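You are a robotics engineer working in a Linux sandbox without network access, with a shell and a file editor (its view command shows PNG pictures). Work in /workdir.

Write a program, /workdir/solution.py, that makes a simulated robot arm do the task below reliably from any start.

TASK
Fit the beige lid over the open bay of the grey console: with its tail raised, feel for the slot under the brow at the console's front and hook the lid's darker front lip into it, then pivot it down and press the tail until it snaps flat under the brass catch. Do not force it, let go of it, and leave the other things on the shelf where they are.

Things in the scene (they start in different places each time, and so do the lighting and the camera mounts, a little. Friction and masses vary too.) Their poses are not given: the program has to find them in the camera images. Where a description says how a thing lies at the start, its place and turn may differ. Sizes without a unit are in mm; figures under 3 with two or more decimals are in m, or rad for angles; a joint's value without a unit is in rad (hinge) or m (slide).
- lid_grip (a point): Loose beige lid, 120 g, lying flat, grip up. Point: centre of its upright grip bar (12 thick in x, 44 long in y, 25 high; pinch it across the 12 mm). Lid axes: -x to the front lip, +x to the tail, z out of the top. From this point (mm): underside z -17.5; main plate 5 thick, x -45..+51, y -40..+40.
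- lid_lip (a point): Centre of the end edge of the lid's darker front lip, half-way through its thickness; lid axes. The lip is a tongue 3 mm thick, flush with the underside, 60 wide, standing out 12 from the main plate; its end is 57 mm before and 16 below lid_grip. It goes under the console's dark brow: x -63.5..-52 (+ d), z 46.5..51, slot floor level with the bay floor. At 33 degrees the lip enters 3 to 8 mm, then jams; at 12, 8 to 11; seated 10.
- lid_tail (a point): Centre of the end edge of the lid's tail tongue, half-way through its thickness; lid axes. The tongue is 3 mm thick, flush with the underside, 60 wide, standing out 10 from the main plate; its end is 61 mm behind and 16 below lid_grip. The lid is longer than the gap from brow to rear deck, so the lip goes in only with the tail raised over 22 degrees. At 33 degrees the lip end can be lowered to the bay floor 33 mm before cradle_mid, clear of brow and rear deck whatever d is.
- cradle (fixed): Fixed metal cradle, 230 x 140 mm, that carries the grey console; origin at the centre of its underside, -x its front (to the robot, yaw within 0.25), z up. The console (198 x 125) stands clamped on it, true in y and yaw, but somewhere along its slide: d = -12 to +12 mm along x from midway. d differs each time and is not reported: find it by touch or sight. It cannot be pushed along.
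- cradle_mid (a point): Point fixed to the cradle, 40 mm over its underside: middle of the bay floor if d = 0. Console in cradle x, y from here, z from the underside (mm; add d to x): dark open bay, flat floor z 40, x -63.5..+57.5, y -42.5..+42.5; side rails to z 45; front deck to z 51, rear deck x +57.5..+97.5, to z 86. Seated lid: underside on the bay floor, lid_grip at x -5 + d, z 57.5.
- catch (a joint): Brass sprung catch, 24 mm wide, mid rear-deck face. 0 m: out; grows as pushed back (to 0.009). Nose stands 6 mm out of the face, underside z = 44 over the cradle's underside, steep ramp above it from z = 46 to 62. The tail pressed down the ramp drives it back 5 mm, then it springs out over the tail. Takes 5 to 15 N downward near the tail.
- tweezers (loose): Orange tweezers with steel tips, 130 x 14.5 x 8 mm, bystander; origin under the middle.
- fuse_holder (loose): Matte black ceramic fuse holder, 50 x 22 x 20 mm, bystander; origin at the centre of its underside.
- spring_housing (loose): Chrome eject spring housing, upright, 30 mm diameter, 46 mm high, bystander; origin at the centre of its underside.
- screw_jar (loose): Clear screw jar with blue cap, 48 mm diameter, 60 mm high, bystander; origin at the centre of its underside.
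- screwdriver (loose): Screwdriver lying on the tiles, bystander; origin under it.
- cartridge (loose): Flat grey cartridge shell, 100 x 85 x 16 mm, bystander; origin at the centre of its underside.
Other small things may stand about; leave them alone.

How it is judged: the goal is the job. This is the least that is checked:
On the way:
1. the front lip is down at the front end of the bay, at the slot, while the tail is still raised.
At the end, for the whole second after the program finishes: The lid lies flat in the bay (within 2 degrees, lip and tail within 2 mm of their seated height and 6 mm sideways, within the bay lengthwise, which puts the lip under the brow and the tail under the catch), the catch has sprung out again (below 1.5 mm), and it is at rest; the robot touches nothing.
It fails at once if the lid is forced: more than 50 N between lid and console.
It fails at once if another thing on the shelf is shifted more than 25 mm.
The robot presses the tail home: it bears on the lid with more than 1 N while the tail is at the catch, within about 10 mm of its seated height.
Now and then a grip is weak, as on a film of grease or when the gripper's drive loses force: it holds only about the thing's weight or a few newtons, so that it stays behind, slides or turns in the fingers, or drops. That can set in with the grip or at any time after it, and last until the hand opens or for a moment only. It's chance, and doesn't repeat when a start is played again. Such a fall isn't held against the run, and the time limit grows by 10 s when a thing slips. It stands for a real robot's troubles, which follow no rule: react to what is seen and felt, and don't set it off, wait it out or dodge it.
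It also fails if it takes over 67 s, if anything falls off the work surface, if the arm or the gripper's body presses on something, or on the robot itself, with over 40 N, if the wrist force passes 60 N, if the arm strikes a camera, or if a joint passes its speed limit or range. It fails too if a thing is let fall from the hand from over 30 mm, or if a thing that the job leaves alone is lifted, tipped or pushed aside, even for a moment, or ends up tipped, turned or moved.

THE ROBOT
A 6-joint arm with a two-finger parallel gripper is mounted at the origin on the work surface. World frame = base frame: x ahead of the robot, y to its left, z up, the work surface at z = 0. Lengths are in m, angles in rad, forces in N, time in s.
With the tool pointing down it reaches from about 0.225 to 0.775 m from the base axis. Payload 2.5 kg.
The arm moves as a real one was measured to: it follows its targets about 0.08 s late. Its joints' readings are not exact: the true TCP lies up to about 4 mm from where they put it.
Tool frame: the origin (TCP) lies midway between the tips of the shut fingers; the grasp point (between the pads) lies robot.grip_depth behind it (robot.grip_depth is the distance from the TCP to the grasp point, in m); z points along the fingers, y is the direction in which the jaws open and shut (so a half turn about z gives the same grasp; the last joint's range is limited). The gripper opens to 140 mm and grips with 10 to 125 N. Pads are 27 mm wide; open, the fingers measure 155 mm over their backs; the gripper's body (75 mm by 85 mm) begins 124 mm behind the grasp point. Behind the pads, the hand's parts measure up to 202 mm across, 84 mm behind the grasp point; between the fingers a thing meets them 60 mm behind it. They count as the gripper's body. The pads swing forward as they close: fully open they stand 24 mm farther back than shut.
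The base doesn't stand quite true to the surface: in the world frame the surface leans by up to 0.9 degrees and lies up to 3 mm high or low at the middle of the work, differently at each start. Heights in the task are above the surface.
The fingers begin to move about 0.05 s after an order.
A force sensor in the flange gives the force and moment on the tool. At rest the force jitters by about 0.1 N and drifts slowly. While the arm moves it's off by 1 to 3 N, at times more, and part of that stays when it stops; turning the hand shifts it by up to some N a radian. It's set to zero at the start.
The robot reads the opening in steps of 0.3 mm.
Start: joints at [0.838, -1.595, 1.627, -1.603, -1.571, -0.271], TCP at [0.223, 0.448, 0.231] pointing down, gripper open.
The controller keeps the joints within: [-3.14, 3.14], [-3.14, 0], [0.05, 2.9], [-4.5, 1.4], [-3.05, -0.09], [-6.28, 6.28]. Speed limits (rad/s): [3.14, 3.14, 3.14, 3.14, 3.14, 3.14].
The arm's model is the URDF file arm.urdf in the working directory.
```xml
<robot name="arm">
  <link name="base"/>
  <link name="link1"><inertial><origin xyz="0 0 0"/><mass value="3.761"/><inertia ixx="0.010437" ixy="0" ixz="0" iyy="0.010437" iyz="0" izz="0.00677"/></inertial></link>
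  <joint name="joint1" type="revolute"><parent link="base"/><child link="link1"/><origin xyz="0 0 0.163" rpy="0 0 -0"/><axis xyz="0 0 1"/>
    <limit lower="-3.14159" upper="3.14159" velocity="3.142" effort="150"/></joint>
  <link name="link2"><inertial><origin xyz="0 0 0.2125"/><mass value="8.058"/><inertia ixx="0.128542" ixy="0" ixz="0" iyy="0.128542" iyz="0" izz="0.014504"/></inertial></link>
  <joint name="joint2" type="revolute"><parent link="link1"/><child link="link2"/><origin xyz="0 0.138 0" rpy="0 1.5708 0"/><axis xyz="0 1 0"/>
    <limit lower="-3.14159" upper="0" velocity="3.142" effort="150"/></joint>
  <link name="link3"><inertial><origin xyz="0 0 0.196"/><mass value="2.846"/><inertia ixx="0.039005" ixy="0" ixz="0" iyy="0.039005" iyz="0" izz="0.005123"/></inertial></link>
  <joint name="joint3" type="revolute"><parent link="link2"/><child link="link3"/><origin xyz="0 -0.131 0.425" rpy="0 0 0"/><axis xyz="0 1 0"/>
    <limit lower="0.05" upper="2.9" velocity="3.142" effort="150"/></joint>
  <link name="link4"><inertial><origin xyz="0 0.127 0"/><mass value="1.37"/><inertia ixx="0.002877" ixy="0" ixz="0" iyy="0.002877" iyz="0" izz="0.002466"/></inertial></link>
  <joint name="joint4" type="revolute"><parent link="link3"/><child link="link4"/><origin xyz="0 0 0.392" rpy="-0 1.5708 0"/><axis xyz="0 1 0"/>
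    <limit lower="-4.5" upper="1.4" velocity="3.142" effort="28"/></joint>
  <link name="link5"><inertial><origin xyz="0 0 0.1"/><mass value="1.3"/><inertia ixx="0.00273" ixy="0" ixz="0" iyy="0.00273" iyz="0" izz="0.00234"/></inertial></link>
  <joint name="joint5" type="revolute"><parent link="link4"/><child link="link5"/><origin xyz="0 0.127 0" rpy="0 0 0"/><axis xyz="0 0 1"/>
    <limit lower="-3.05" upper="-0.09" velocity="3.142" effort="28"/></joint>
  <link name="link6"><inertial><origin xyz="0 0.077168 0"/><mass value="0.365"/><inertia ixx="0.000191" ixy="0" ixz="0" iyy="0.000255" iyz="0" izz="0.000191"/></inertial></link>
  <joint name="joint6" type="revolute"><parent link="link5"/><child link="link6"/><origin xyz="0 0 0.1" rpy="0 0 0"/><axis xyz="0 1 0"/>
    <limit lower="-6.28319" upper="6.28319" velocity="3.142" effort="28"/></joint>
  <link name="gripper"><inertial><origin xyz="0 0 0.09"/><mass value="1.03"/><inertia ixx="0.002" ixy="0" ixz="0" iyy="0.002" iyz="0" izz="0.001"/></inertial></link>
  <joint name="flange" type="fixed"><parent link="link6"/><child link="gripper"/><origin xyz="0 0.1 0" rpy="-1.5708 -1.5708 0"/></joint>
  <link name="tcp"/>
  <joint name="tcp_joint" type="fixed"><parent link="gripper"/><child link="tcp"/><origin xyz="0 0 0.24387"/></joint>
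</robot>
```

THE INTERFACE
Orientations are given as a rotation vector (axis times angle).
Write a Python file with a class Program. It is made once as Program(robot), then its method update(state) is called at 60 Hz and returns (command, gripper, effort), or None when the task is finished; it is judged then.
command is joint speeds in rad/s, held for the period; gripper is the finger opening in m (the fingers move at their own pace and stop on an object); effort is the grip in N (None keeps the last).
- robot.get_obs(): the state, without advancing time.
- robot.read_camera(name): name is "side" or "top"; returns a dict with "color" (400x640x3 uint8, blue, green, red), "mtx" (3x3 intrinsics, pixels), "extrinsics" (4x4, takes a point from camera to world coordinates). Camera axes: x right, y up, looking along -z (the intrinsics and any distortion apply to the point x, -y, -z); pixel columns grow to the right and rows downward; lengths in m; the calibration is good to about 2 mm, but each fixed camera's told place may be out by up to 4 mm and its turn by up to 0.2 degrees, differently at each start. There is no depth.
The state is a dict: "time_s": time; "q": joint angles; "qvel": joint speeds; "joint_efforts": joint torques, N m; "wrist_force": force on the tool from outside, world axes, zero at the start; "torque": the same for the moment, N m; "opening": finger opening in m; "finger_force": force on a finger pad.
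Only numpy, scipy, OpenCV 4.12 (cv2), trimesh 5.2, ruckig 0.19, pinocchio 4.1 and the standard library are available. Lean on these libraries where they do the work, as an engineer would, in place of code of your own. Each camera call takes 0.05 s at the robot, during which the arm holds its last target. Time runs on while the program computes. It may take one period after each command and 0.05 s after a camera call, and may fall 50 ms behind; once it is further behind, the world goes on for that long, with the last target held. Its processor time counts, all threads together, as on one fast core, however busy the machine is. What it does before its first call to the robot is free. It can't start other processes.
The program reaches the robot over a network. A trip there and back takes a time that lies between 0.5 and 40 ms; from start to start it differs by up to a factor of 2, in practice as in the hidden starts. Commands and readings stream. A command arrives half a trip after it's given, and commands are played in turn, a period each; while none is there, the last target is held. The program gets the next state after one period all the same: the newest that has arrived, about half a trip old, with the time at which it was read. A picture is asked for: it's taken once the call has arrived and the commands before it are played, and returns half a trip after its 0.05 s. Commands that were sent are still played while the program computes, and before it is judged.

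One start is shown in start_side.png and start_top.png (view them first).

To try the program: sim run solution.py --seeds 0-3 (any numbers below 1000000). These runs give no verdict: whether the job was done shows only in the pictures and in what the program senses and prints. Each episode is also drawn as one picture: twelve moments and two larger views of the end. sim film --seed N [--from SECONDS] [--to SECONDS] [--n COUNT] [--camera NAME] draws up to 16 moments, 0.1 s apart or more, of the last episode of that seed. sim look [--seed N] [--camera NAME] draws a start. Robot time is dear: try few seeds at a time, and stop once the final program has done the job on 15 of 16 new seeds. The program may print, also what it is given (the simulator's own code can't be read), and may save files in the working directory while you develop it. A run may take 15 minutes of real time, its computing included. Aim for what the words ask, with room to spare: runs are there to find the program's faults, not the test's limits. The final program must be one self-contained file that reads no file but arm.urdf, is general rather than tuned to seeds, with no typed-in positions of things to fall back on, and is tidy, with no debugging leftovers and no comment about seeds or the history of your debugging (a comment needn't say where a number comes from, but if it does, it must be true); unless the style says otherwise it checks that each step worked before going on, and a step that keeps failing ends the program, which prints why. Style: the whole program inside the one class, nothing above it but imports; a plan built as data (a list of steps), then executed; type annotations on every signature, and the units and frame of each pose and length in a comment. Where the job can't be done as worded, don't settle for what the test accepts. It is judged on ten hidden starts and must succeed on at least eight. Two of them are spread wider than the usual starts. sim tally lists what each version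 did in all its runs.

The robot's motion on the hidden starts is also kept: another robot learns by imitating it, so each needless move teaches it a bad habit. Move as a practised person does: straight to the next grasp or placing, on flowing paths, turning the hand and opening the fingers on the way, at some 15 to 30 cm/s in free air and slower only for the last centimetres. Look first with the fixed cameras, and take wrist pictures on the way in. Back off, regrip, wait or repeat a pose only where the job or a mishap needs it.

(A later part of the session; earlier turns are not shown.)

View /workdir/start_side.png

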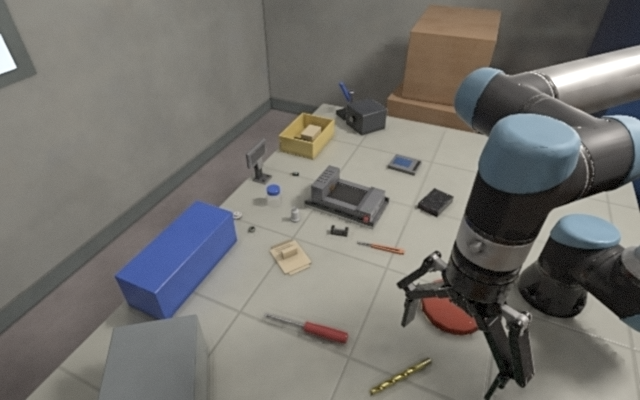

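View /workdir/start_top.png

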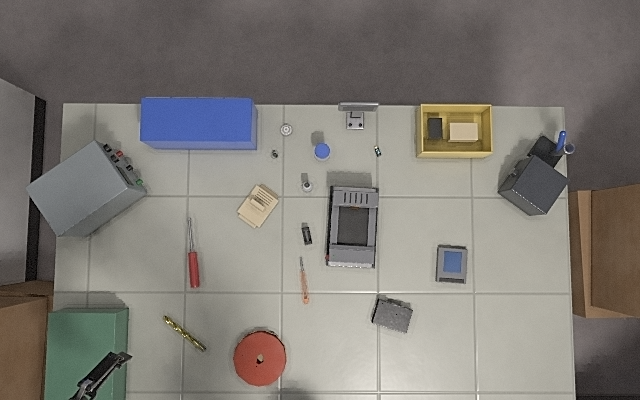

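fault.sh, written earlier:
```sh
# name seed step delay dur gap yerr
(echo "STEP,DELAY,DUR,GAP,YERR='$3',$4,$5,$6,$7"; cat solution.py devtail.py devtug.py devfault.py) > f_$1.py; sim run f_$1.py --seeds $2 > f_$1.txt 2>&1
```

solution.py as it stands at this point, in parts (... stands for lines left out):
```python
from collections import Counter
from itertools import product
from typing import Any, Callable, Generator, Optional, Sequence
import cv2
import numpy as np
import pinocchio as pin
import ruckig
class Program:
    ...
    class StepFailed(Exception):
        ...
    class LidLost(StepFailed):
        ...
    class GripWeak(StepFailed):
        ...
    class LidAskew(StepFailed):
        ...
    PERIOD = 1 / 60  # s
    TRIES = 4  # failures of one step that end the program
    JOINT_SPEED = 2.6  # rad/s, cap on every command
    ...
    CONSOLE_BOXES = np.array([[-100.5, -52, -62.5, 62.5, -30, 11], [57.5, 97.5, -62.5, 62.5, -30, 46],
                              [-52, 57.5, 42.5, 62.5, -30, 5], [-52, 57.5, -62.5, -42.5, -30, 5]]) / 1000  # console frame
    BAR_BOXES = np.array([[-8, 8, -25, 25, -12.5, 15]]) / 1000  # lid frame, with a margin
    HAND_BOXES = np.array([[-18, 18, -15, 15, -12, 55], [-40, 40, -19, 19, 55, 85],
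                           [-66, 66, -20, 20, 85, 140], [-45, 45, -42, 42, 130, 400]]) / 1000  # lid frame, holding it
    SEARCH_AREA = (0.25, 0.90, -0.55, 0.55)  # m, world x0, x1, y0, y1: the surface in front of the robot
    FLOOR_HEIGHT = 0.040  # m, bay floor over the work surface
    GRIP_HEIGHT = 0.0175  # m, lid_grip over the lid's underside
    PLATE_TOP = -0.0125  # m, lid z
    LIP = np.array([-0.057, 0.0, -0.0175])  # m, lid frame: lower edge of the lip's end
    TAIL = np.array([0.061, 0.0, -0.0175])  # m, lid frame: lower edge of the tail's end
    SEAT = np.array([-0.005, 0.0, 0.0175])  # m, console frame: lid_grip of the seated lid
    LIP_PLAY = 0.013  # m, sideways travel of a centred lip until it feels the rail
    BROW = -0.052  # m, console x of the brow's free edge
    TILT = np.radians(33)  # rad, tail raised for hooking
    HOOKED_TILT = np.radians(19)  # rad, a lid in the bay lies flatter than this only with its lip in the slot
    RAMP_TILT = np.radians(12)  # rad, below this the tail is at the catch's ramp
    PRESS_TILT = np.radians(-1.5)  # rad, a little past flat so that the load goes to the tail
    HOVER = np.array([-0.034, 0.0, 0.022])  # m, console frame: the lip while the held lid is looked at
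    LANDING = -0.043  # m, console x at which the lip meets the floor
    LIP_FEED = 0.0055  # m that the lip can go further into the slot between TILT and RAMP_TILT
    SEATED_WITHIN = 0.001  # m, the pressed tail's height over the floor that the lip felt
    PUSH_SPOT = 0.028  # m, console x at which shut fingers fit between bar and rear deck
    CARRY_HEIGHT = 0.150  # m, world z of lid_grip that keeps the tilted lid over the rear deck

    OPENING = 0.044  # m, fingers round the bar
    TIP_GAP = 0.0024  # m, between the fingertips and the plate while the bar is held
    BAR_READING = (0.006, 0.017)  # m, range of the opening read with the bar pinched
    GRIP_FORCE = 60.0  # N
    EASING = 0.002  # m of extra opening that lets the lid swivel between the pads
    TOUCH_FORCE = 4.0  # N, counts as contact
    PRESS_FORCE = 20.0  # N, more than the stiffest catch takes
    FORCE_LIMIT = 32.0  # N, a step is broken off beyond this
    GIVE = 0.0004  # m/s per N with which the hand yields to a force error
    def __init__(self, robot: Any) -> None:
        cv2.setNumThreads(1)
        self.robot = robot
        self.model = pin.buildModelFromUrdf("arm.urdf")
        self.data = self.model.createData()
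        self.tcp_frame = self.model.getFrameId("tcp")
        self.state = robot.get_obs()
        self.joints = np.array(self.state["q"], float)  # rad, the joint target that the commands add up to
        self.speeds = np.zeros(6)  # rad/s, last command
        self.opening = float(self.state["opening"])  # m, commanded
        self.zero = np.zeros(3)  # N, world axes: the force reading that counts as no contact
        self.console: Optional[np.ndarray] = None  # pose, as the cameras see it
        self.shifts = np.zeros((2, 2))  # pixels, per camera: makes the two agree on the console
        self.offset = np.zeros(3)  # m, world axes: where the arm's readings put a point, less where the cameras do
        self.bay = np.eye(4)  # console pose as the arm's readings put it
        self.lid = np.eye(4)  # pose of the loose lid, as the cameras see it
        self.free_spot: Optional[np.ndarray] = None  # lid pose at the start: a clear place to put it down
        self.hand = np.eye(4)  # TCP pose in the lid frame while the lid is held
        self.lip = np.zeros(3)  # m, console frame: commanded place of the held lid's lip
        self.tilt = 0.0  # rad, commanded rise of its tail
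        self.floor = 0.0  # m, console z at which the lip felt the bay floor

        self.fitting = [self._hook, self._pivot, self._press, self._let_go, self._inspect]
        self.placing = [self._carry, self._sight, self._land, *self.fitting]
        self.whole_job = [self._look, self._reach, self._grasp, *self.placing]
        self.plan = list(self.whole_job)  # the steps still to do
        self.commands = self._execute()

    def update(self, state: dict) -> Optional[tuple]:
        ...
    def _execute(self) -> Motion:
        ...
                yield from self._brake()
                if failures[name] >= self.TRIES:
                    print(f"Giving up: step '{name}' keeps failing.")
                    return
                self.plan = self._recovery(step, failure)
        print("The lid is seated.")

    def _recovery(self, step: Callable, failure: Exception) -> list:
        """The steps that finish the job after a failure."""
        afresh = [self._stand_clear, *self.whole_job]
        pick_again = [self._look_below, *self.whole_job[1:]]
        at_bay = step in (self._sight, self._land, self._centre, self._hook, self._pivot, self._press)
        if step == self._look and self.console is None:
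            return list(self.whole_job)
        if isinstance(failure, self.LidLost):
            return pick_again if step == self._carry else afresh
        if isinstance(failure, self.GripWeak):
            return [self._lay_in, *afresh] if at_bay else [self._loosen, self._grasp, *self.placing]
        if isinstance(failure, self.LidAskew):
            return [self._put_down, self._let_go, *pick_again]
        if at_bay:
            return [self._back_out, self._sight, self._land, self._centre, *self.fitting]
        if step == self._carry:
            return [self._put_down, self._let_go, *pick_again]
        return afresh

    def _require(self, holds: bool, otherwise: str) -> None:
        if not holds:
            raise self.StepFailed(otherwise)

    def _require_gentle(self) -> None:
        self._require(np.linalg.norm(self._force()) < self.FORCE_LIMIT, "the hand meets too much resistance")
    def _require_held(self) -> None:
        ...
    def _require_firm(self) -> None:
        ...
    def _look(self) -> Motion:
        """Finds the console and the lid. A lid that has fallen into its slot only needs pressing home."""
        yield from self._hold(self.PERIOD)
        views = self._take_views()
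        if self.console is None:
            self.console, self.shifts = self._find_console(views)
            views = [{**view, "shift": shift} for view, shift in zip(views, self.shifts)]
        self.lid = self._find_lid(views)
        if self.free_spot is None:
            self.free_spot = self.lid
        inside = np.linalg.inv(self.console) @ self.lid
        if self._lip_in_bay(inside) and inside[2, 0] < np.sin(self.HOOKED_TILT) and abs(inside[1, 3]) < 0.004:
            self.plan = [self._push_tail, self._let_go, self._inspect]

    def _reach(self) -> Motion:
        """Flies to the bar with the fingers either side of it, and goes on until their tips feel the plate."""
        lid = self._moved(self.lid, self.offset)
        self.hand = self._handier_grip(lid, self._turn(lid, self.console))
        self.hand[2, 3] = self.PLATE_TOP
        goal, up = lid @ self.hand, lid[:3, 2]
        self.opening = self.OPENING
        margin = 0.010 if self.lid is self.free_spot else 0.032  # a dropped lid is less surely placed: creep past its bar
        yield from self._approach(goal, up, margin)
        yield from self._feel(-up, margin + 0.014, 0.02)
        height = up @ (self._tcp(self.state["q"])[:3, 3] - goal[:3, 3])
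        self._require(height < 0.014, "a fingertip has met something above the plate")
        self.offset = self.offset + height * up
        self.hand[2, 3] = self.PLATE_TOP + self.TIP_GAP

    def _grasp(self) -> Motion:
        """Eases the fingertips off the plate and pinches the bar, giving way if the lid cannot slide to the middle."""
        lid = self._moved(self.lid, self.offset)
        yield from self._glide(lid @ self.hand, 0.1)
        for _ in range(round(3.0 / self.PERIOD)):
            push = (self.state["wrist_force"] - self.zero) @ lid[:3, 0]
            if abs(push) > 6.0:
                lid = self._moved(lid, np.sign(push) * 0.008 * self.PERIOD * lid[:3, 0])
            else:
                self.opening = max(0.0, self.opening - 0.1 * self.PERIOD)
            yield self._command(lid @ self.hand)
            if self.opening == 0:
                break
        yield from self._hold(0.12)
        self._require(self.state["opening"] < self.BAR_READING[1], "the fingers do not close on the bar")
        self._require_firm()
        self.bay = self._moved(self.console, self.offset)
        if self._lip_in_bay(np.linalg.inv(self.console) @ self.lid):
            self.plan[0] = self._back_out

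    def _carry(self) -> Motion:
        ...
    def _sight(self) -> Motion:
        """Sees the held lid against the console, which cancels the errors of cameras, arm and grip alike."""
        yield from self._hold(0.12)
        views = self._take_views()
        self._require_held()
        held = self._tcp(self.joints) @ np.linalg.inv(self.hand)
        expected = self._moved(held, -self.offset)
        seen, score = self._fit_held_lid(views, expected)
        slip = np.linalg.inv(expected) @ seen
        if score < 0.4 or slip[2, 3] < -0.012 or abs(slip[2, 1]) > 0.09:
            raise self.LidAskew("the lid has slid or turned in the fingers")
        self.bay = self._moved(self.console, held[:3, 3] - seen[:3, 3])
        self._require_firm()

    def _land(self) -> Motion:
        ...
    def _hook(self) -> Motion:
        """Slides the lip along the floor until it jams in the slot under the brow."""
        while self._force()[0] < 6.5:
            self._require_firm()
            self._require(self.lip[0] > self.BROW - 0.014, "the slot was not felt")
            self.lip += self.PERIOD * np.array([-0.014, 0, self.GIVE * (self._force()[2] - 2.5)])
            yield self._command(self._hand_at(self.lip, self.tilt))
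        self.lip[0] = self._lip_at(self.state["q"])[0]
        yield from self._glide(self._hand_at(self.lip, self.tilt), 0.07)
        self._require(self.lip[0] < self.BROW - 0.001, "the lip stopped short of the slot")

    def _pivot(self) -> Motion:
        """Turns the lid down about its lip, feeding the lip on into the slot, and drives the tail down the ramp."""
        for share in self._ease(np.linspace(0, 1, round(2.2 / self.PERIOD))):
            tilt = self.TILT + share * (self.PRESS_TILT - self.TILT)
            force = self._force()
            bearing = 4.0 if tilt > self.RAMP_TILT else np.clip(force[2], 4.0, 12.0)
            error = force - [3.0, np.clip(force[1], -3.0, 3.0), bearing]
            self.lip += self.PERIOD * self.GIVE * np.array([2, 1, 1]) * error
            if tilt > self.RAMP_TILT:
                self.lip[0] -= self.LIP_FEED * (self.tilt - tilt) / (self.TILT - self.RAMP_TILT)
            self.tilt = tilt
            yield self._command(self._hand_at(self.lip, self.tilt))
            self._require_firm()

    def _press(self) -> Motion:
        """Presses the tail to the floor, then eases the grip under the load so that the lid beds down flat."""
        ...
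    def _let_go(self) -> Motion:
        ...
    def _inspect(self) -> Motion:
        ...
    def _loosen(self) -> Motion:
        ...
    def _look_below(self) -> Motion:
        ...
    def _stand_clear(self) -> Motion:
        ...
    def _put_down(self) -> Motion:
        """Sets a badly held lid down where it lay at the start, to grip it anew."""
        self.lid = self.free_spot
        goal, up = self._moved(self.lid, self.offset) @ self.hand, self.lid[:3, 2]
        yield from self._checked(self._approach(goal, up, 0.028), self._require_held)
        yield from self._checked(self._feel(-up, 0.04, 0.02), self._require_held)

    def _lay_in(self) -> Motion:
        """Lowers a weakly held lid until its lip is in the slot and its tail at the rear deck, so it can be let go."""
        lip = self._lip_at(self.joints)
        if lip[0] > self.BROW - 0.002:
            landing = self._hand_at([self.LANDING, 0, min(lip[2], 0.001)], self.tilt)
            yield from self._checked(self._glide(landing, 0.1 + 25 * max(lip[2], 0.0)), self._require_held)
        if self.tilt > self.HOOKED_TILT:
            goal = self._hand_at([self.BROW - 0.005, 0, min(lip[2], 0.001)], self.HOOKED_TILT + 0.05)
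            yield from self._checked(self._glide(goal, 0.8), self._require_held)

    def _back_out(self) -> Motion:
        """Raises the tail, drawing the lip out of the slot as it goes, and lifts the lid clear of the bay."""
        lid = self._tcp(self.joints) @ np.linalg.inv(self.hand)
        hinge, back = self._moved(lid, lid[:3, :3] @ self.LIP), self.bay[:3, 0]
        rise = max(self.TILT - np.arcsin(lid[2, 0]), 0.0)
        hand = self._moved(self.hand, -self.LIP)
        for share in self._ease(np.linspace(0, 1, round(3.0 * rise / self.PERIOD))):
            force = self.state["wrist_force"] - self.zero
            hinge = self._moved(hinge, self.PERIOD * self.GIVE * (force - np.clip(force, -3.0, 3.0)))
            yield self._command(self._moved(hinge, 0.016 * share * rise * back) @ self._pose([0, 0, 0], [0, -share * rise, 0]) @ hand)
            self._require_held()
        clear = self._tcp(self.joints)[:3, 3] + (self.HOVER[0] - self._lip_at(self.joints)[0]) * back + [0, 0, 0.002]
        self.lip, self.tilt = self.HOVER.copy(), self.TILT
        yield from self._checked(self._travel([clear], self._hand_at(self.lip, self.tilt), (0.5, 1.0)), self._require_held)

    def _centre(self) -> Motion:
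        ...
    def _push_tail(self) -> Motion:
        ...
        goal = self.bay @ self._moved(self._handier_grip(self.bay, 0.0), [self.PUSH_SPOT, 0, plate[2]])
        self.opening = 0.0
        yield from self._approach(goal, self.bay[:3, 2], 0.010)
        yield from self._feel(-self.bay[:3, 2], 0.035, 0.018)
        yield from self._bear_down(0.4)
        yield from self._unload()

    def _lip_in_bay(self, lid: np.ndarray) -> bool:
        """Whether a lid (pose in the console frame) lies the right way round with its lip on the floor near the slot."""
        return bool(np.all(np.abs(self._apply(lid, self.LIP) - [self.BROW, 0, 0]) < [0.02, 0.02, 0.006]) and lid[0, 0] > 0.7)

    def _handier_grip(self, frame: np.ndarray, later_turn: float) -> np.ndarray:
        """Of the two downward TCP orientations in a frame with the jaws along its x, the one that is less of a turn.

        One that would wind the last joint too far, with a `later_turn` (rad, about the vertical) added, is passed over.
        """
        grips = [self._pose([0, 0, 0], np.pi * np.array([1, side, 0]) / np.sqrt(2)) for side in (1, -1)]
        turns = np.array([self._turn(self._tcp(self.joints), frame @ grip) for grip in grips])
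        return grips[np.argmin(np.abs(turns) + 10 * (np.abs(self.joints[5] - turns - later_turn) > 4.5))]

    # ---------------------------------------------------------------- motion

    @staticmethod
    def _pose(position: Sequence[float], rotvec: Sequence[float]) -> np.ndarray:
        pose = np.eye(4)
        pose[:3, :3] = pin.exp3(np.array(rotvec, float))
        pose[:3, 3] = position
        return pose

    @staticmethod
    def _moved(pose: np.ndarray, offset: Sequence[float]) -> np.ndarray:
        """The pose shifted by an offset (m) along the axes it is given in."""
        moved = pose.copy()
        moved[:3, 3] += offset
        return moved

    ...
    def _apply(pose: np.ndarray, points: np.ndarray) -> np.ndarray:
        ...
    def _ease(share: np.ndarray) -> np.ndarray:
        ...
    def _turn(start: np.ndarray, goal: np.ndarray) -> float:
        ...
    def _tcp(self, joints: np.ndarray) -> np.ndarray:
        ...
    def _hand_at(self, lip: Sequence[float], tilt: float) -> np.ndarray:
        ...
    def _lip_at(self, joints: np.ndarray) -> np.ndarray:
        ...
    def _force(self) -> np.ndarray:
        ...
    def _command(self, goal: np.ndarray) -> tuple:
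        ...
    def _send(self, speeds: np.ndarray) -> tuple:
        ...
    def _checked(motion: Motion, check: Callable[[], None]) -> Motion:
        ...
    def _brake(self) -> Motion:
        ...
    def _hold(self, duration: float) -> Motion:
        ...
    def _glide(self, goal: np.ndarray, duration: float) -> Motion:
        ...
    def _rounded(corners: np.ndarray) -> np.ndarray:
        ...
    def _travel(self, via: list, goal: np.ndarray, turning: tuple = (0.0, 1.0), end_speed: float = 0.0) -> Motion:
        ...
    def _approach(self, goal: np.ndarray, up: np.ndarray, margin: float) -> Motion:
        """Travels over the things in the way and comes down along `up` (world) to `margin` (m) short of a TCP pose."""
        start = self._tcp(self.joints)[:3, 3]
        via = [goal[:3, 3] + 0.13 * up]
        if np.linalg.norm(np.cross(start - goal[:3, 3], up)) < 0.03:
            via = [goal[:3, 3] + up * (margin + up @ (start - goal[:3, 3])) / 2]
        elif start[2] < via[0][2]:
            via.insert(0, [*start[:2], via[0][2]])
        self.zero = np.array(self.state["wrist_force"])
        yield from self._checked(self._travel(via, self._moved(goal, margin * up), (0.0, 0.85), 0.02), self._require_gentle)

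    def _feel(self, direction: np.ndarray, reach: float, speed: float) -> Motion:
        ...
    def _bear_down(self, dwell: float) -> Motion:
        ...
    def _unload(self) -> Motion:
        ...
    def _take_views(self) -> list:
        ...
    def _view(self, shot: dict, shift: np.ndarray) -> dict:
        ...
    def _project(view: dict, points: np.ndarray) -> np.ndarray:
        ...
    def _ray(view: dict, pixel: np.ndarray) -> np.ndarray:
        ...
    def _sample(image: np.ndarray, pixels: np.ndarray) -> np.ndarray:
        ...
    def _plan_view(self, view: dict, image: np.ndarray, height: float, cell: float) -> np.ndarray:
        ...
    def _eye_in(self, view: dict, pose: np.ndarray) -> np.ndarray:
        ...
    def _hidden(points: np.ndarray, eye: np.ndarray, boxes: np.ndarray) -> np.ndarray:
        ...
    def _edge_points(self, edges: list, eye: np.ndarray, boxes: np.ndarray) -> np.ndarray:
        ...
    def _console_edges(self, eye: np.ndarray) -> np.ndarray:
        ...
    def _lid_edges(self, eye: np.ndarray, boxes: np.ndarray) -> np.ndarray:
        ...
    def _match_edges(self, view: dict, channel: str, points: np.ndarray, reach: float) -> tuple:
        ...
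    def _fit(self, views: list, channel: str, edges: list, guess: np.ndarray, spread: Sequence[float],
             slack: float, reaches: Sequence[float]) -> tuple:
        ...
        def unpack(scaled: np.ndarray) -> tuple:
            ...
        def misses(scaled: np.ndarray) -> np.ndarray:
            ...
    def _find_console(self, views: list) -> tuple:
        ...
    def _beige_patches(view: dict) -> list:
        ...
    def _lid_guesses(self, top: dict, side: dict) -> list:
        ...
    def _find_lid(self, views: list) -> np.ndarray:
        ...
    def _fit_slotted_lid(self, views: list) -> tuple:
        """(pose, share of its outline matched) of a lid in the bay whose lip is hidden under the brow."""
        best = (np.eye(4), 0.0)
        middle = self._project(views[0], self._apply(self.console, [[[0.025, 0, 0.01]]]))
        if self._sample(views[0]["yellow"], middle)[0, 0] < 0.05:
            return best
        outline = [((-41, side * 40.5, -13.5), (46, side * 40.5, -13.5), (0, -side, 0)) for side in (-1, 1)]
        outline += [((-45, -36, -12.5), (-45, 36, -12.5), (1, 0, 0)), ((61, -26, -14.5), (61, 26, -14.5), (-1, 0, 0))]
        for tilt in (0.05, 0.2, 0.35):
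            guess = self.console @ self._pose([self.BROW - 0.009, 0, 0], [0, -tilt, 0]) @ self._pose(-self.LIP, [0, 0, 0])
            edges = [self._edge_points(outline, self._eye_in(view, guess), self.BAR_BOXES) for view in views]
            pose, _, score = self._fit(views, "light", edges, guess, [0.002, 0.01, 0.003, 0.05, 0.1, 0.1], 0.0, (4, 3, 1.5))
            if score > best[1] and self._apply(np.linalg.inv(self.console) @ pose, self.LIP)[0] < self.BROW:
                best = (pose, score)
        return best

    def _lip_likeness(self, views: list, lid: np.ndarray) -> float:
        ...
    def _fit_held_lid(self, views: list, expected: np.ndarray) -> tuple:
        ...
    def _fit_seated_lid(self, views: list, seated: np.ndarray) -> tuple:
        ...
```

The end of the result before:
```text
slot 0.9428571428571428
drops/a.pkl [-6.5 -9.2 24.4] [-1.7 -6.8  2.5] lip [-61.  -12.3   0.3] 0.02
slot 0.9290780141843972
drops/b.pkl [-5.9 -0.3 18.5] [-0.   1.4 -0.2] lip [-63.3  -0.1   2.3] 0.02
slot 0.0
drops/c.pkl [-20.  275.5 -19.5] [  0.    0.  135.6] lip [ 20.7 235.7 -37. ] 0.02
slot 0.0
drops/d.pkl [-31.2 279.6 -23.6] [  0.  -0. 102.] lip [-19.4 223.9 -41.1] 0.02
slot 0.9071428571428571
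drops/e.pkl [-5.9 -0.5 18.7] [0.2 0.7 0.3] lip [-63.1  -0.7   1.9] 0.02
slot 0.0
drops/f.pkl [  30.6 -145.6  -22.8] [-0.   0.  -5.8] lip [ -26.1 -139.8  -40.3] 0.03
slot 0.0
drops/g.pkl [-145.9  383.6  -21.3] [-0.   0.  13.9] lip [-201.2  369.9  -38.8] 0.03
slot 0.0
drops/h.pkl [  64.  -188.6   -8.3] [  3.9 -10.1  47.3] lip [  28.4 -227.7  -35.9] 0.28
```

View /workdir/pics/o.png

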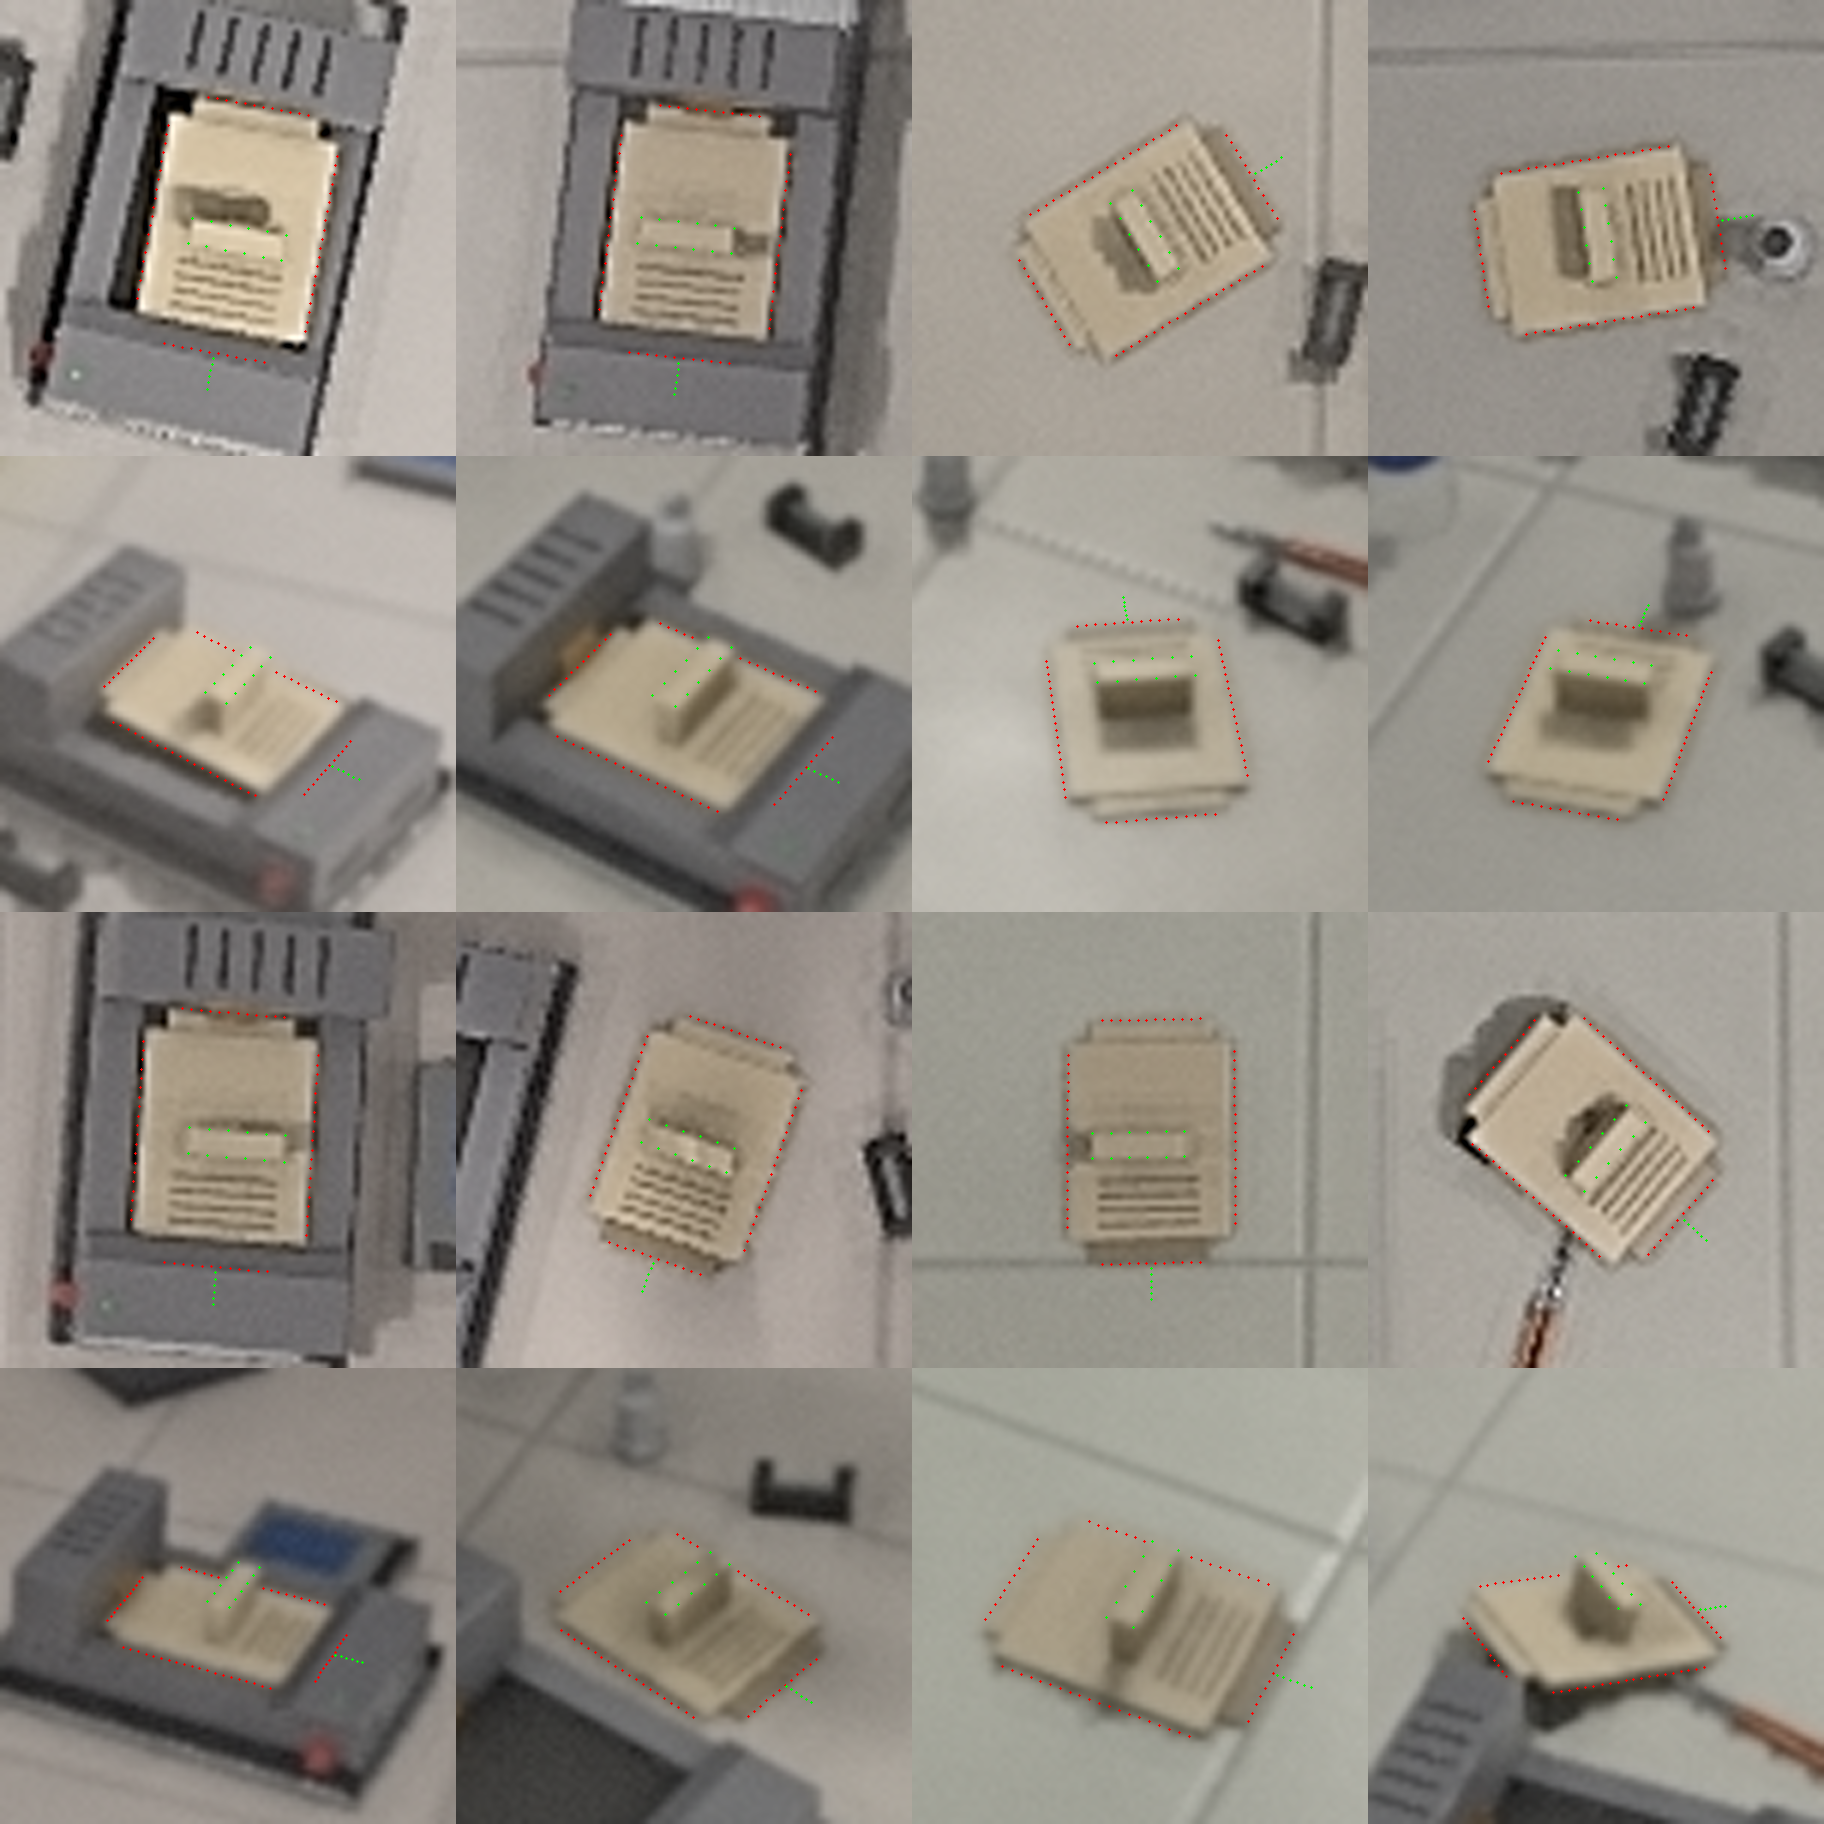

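```bash
cd /workdir; python3 - <<'E'
s=open('solution.py').read()
def between(a,b,new):
    global s
    i=s.index(a); j=s.index(b,i) if b else len(s); s=s[:i]+new+s[j:]
def rep(a,b):
    global s
    assert a in s,a
    s=s.replace(a,b)
between("    def _recovery","    def _require(",'''    def _recovery(self, step: Callable, failure: Exception) -> list:
        """The steps that finish the job after a failure."""
        afresh = [self._stand_clear, *self.whole_job]
        pick_again = [self._look_below, *self.whole_job[1:]]
        at_bay = step in (self._sight, self._land, self._centre, self._hook, self._pivot, self._press)
        if self.free_spot is None:
            return list(self.whole_job)
        if isinstance(failure, self.LidLost):
            return pick_again if step == self._carry else afresh
        if isinstance(failure, self.GripWeak) and at_bay:
            return [self._lay_in, self._let_go, self._look_in_bay, *self.pushing]
        if isinstance(failure, self.GripWeak):
            return [self._loosen, self._grasp, *self.placing]
        if isinstance(failure, self.LidAskew) or step == self._carry:
            return [self._put_down, self._let_go, *pick_again]
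        if at_bay:
            return [self._back_out, self._sight, self._land, self._centre, *self.fitting]
        return afresh

''')
rep("        self.plan = list(self.whole_job)  #","        self.pushing = [self._push_tail, self._let_go, self._inspect]  # for a lid that lies hooked in the bay\n        self.plan = list(self.whole_job)  #")
between("        inside = np.linalg.inv(self.console) @ self.lid\n","    def _reach",'''        self._require(self.lid[2, 2] > 0.7, "the lid stands too steeply to be gripped")
        if self._is_hooked():
            self.plan = list(self.pushing)

''')
rep("if self._lip_in_bay(np.linalg.inv(self.console) @ self.lid):","if self._lip_in_bay():")
between("    def _lip_in_bay","    def _handier_grip",'''    def _lip_in_bay(self) -> bool:
        """Whether the loose lid lies the right way round, with its lip on the bay floor near the slot."""
        lid = np.linalg.inv(self.console) @ self.lid
        from_slot = np.abs(self._apply(lid, self.LIP) - [self.BROW, 0, 0])
        return bool(lid[0, 0] > 0.7 and np.all(from_slot < [0.02, 0.02, 0.006]))

    def _is_hooked(self) -> bool:
        """Whether the loose lid lies between the rails with its lip under the brow."""
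        lid = np.linalg.inv(self.console) @ self.lid
        return bool(self._lip_in_bay() and lid[2, 0] < np.sin(self.HOOKED_TILT) and abs(lid[1, 3]) < 0.003)

''')
between("        self.bay = self._moved(self.console, held[:3, 3]","    def _land",'''        if slip[2, 3] < -0.004:  # more than arm and cameras differ by: the bar has slid towards the fingertips
            self.hand[2, 3] -= slip[2, 3]
            held = self._tcp(self.joints) @ np.linalg.inv(self.hand)
        self.bay = self._moved(self.console, held[:3, 3] - seen[:3, 3])
        self.lip = self._lip_at(self.joints)
        self._require_firm()

''')
rep('''            yield self._command(self._hand_at(self.lip, self.tilt))
            self._require_firm()

    def _press''','''            yield self._command(self._hand_at(self.lip, self.tilt))
            self._require_firm()
            lifted = self._lip_at(self.state["q"])[2] - self.floor
            self._require(lifted < 0.002 or tilt < self.RAMP_TILT / 3, "the lid is riding on a side rail")

    def _press''')
rep("SEATED_WITHIN = 0.001 ","SEATED_WITHIN = 0.0013 ")
between("    def _lay_in","    def _back_out",'''    def _lay_in(self) -> Motion:
        """Guides a weakly held lid into the slot and down onto the catch's ramp, where it can be let go."""
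        self.lip = self._lip_at(self.joints)
        stations = [(self.LANDING, self.TILT, 0.6), (self.BROW - 0.003, self.TILT, 0.5),
                    (self.BROW - 0.004 - self.LIP_FEED, 0.8 * self.RAMP_TILT, 1.5)]  # lip x (m), tilt (rad), time (s)
        for x, tilt, duration in stations:
            if self.lip[0] > x + 0.001 or self.tilt > tilt:
                steering = self._steer([min(x, self.lip[0]), 0, 0.0005], min(tilt, self.tilt), duration)
                yield from self._checked(steering, self._require_held)

    def _look_in_bay(self) -> Motion:
        """Checks from where the hand is that the lid lies hooked."""
        yield from self._hold(0.1)
        self.lid, score = self._fit_slotted_lid(self._take_views())
        self._require(score > 0.5 and self._is_hooked(), "the lid is not seen hooked in the bay")

''')
rep('''    @staticmethod
    def _rounded''','''    def _steer(self, lip: Sequence[float], tilt: float, duration: float) -> Motion:
        """A short move of the held lid's lip to a point (m, console frame) and of its tail to a tilt (rad)."""
        first_lip, first_tilt = self.lip, self.tilt
        for share in self._ease(np.linspace(0, 1, round(duration / self.PERIOD) + 1)[1:]):
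            self.lip, self.tilt = first_lip + share * (lip - first_lip), first_tilt + share * (tilt - first_tilt)
            yield self._command(self._hand_at(self.lip, self.tilt))

    @staticmethod
    def _rounded''')
rep('''        middle = self._project(views[0], self._apply(self.console, [[[0.025, 0, 0.01]]]))
        if self._sample(views[0]["yellow"], middle)[0, 0] < 0.05:
            return best
''','''        middle = self._apply(self.console, [[[0.025, 0, 0.01]]])
        if all(self._sample(view["yellow"], self._project(view, middle))[0, 0] < 0.05 for view in views):
            return best
''')
rep('''        if np.linalg.norm(np.cross(start - goal[:3, 3], up)) < 0.03:
            via = [goal[:3, 3] + up * (margin + up @ (start - goal[:3, 3])) / 2]
''','''        if np.linalg.norm(np.cross(start - goal[:3, 3], up)) < 0.06:
            via = [goal[:3, 3] + up * max(margin + 0.005, up @ (start - goal[:3, 3]))]
''')
open('solution.py','w').write(s)
E
sed -i 's/0.038/0.044/' devtug.py
bash fault.sh a 11 _carry 1.3 0.3 0.016 0 & bash fault.sh b 20 _carry 1.45 0.3 0.016 0 & bash fault.sh c 13 _hook 0.4 9 0.0118 0 & bash fault.sh d 21 _land 0.1 0.3 0 -0.004 & wait;  bash fault.sh e 22 _carry 0.9 0.075 0.0123 0 & bash fault.sh f 23 _carry 0.0 1.2 0.0125 0 & bash fault.sh g 24 _land 0.1 9 0.0116 0 & wait; tail -n 30 f_[a-g].txt | grep -v -e drawn -e '1 run' -e printed
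```

```text
==> f_a.txt <==
seed 11: ran (25.8 s)
  peaks (forces smoothed over 0.04 s; joint_speed as a share of its limit): {'wrist_N': 22.91, 'joint_speed': 0.56}
    lid in console [-78.8 173.7 -23.4] [ -0.    0.  -16.2] 0
    5.9 s: step 'carry' failed: the bar is not between the fingers
    6.1 s: step 'look_below' failed: the lid has moved
    lid in console [-6.6 -9.2 24.5] [-1.8 -7.   2.5] 0
    held [ 0.9 -0.   0.6] [ 0. -0.  0.] 0.98
    h -0.4
    h -0.9
    seated [-0.  -0.5 -0.2] [ 0.1 -0.1  0. ] 0.74
    tug Fz [ -5.2 -14.3]
    The lid is seated.
    _look@0.0 _reach@0.0 _grasp@3.5 _carry@4.2 _brake@5.9 _look_below@5.9 _brake@6.1 _stand_clear@6.2 _look@8.2 _reach@8.2 _grasp@11.6 _back_out@12.3 _sight@14.4 _land@14.5 _hook@15.6 _pivot@16.8 _press@19.0 _let_go@19.7 _inspect@20.6 end@24.5
    log/1799216778_24844.pkl

==> f_b.txt <==
seed 20: ran (27.0 s, 0.1 s of it while the program computed)
  peaks (forces smoothed over 0.04 s; joint_speed as a share of its limit): {'wrist_N': 29.89, 'joint_speed': 0.67}
    lid in console [ 114.  -421.3  -19.2] [  0.   -0.  118.9] 0
    7.1 s: step 'carry' failed: the bar is not between the fingers
    7.6 s: step 'look_below' failed: the lid has moved
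    lid in console [  61.7 -192.9   -8.3] [  5.3 -12.1  42.8] 0
    held [ 2.4  2.7 -1.8] [ 0.6 -0.   0. ] 0.96
    h 0.4
    h -0.2
    seated [-0.   0.5  0.8] [ 0.1  0.2 -0. ] 0.76
    tug Fz [ -6.4 -17.2]
    The lid is seated.
    _look@0.0 _reach@0.0 _grasp@4.5 _carry@5.2 _brake@7.1 _look_below@7.4 _brake@7.6 _stand_clear@7.7 _look@9.4 _reach@9.4 _grasp@13.1 _carry@13.7 _sight@15.5 _land@15.6 _hook@16.8 _pivot@18.0 _press@20.2 _let_go@20.9 _inspect@21.8 end@25.7
    log/1799216772_24837.pkl

==> f_c.txt <==
seed 13: ran (21.41 s)
  peaks (forces smoothed over 0.04 s; joint_speed as a share of its limit): {'wrist_N': 27.76, 'joint_speed': 0.55}
    lid in console [  74.6 -406.5  -25.2] [-0.  -0.  65.1] 0
    held [ 3.5  7.1 -1. ] [ 1.7 -0.   0. ] 0.88
    9.4 s: step 'hook' failed: the fingers have lost their force
    h -2.2
    seated [0.  0.3 0.7] [0.1 0.7 0. ] 0.7
    tug Fz [-12.7 -21. ]
    The lid is seated.
    _look@0.0 _reach@0.0 _grasp@4.5 _carry@5.2 _sight@7.7 _land@7.8 _hook@8.9 _brake@9.4 _lay_in@9.5 _let_go@11.5 _look_in_bay@12.4 _push_tail@12.5 _let_go@15.4 _inspect@16.2 end@20.1
    log/1799216759_24839.pkl

==> f_d.txt <==
seed 21: ran (39.04 s)
  peaks (forces smoothed over 0.04 s; joint_speed as a share of its limit): {'wrist_N': 21.92, 'joint_speed': 0.26}
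    lid in console [  62.2 -569.3  -20.7] [  0.   -0.  -79.4] 0
    held [1.9 2.1 2.9] [0.7 0.  0. ] 0.8
    h 1.1
    h 0.6
    seated [-0.2 -2.4  5.2] [-0.2 -1.8  0. ] 0.61
    14.4 s: step 'inspect' failed: the lid is not seen flat in the bay
    lid in console [-7.7 -2.6 24.3] [-3.7 -3.8  0.6] 0
    h -2.3
    seated [-0.2 -1.5  6.7] [-0.2 -1.4  0. ] 0.41
    22.1 s: step 'inspect' failed: the lid is not seen flat in the bay
    lid in console [-7.7 -2.6 24.3] [-3.8 -3.8  0.6] 0
    h -2.3
    seated [ 0.1 -1.4  7. ] [-0.1 -0.8 -0. ] 0.42
    29.9 s: step 'inspect' failed: the lid is not seen flat in the bay
    lid in console [-7.6 -2.5 24.2] [-3.7 -3.8  0.6] 0
    h -2.3
    seated [ 0.3 -1.3  6.8] [-0.1 -0.6  0. ] 0.44
    37.6 s: step 'inspect' failed: the lid is not seen flat in the bay
    Giving up: step 'inspect' keeps failing.
    _look@0.0 _reach@0.0 _grasp@4.5 _carry@5.1 _sight@8.1 _land@8.3 _hook@9.3 _pivot@10.6 _press@12.8 _let_go@13.5 _inspect@14.4 _brake@14.4 _stand_clear@14.6 _look@16.9 _push_tail@16.9 _let_go@21.2 _inspect@22.0 _brake@22.1 _stand_clear@22.2 _look@24.6 _push_tail@24.7 _let_go@29.1 _inspect@29.9 _brake@29.9 _stand_clear@30.0 _look@32.5 _push_tail@32.5 _let_go@36.8 _inspect@37.6 _brake@37.6 end@37.7
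    log/1799216820_24843.pkl

==> f_e.txt <==
seed 22: ran (28.82 s)
  peaks (forces smoothed over 0.04 s; joint_speed as a share of its limit): {'wrist_N': 18.98, 'joint_speed': 0.43}
    lid in console [ 54.6 263.9 -23. ] [  0.  -0. 114.] 0
    held [ -1.   -2.4 -15.2] [0.8 0.  0. ] 0.92
    7.2 s: step 'sight' failed: the lid has slid or turned in the fingers
    held [-0.7 -2.7 -5.3] [ 1.1 -0.   0. ] 0.92
    h -1.0
    h -1.5
    seated [ 0.  -0.5 -0.2] [-0.2  0.7  0. ] 0.85
    tug Fz [ -4.9 -11.9]
    The lid is seated.
    _look@0.0 _reach@0.0 _grasp@3.8 _carry@4.4 _sight@7.1 _brake@7.2 _put_down@7.4 _let_go@10.5 _look_below@11.4 _reach@11.6 _grasp@14.0 _carry@14.7 _sight@17.4 _land@17.5 _hook@18.6 _pivot@19.8 _press@22.0 _let_go@22.7 _inspect@23.6 end@27.5
    log/1799216888_29077.pkl

==> f_f.txt <==
seed 23: ran (19.95 s)
  peaks (forces smoothed over 0.04 s; joint_speed as a share of its limit): {'wrist_N': 25.05, 'joint_speed': 0.43}
    lid in console [ 119.2 -286.3  -20.5] [  -0.     0.  -105.2] 0
    4.9 s: step 'carry' failed: the fingers have lost their force
    held [ 2.4 -2.6  0.5] [ 0.3 -0.   0. ] 0.85
    h -0.5
    h -0.9
    seated [0.  0.2 0.4] [0.3 0.4 0. ] 0.78
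    tug Fz [ -5.  -13.4]
    The lid is seated.
    _look@0.0 _reach@0.0 _grasp@4.1 _carry@4.8 _brake@4.9 _loosen@4.9 _grasp@5.2 _carry@5.9 _sight@8.5 _land@8.6 _hook@9.7 _pivot@10.9 _press@13.1 _let_go@13.8 _inspect@14.7 end@18.6
    log/1799216870_29069.pkl

==> f_g.txt <==
seed 24: ran (24.85 s, 0.47 s of it while the program computed)
  peaks (forces smoothed over 0.04 s; joint_speed as a share of its limit): {'wrist_N': 1.95, 'joint_speed': 0.41}
    lid in console [ -23.7 -451.2  -10.7] [-0.   0.  22.7] 0
    4.6 s: step 'reach' failed: nothing was felt where a surface should be
    lid in console [ -23.9 -451.6  -10.6] [-0.   0.  22.7] 0
    10.9 s: step 'reach' failed: nothing was felt where a surface should be
    lid in console [ -23.7 -451.3  -10.6] [-0.   0.  23.1] 0
    17.2 s: step 'reach' failed: nothing was felt where a surface should be
    lid in console [ -23.9 -451.6  -11.2] [-0.   0.  22.7] 0
    23.5 s: step 'reach' failed: nothing was felt where a surface should be
    Giving up: step 'reach' keeps failing.
    _look@0.0 _reach@0.0 _brake@4.6 _stand_clear@4.7 _look@6.7 _reach@6.8 _brake@10.9 _stand_clear@10.9 _look@13.0 _reach@13.1 _brake@17.2 _stand_clear@17.3 _look@19.3 _reach@19.4 _brake@23.5 end@23.6
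    log/1799216871_29073.pkl
```

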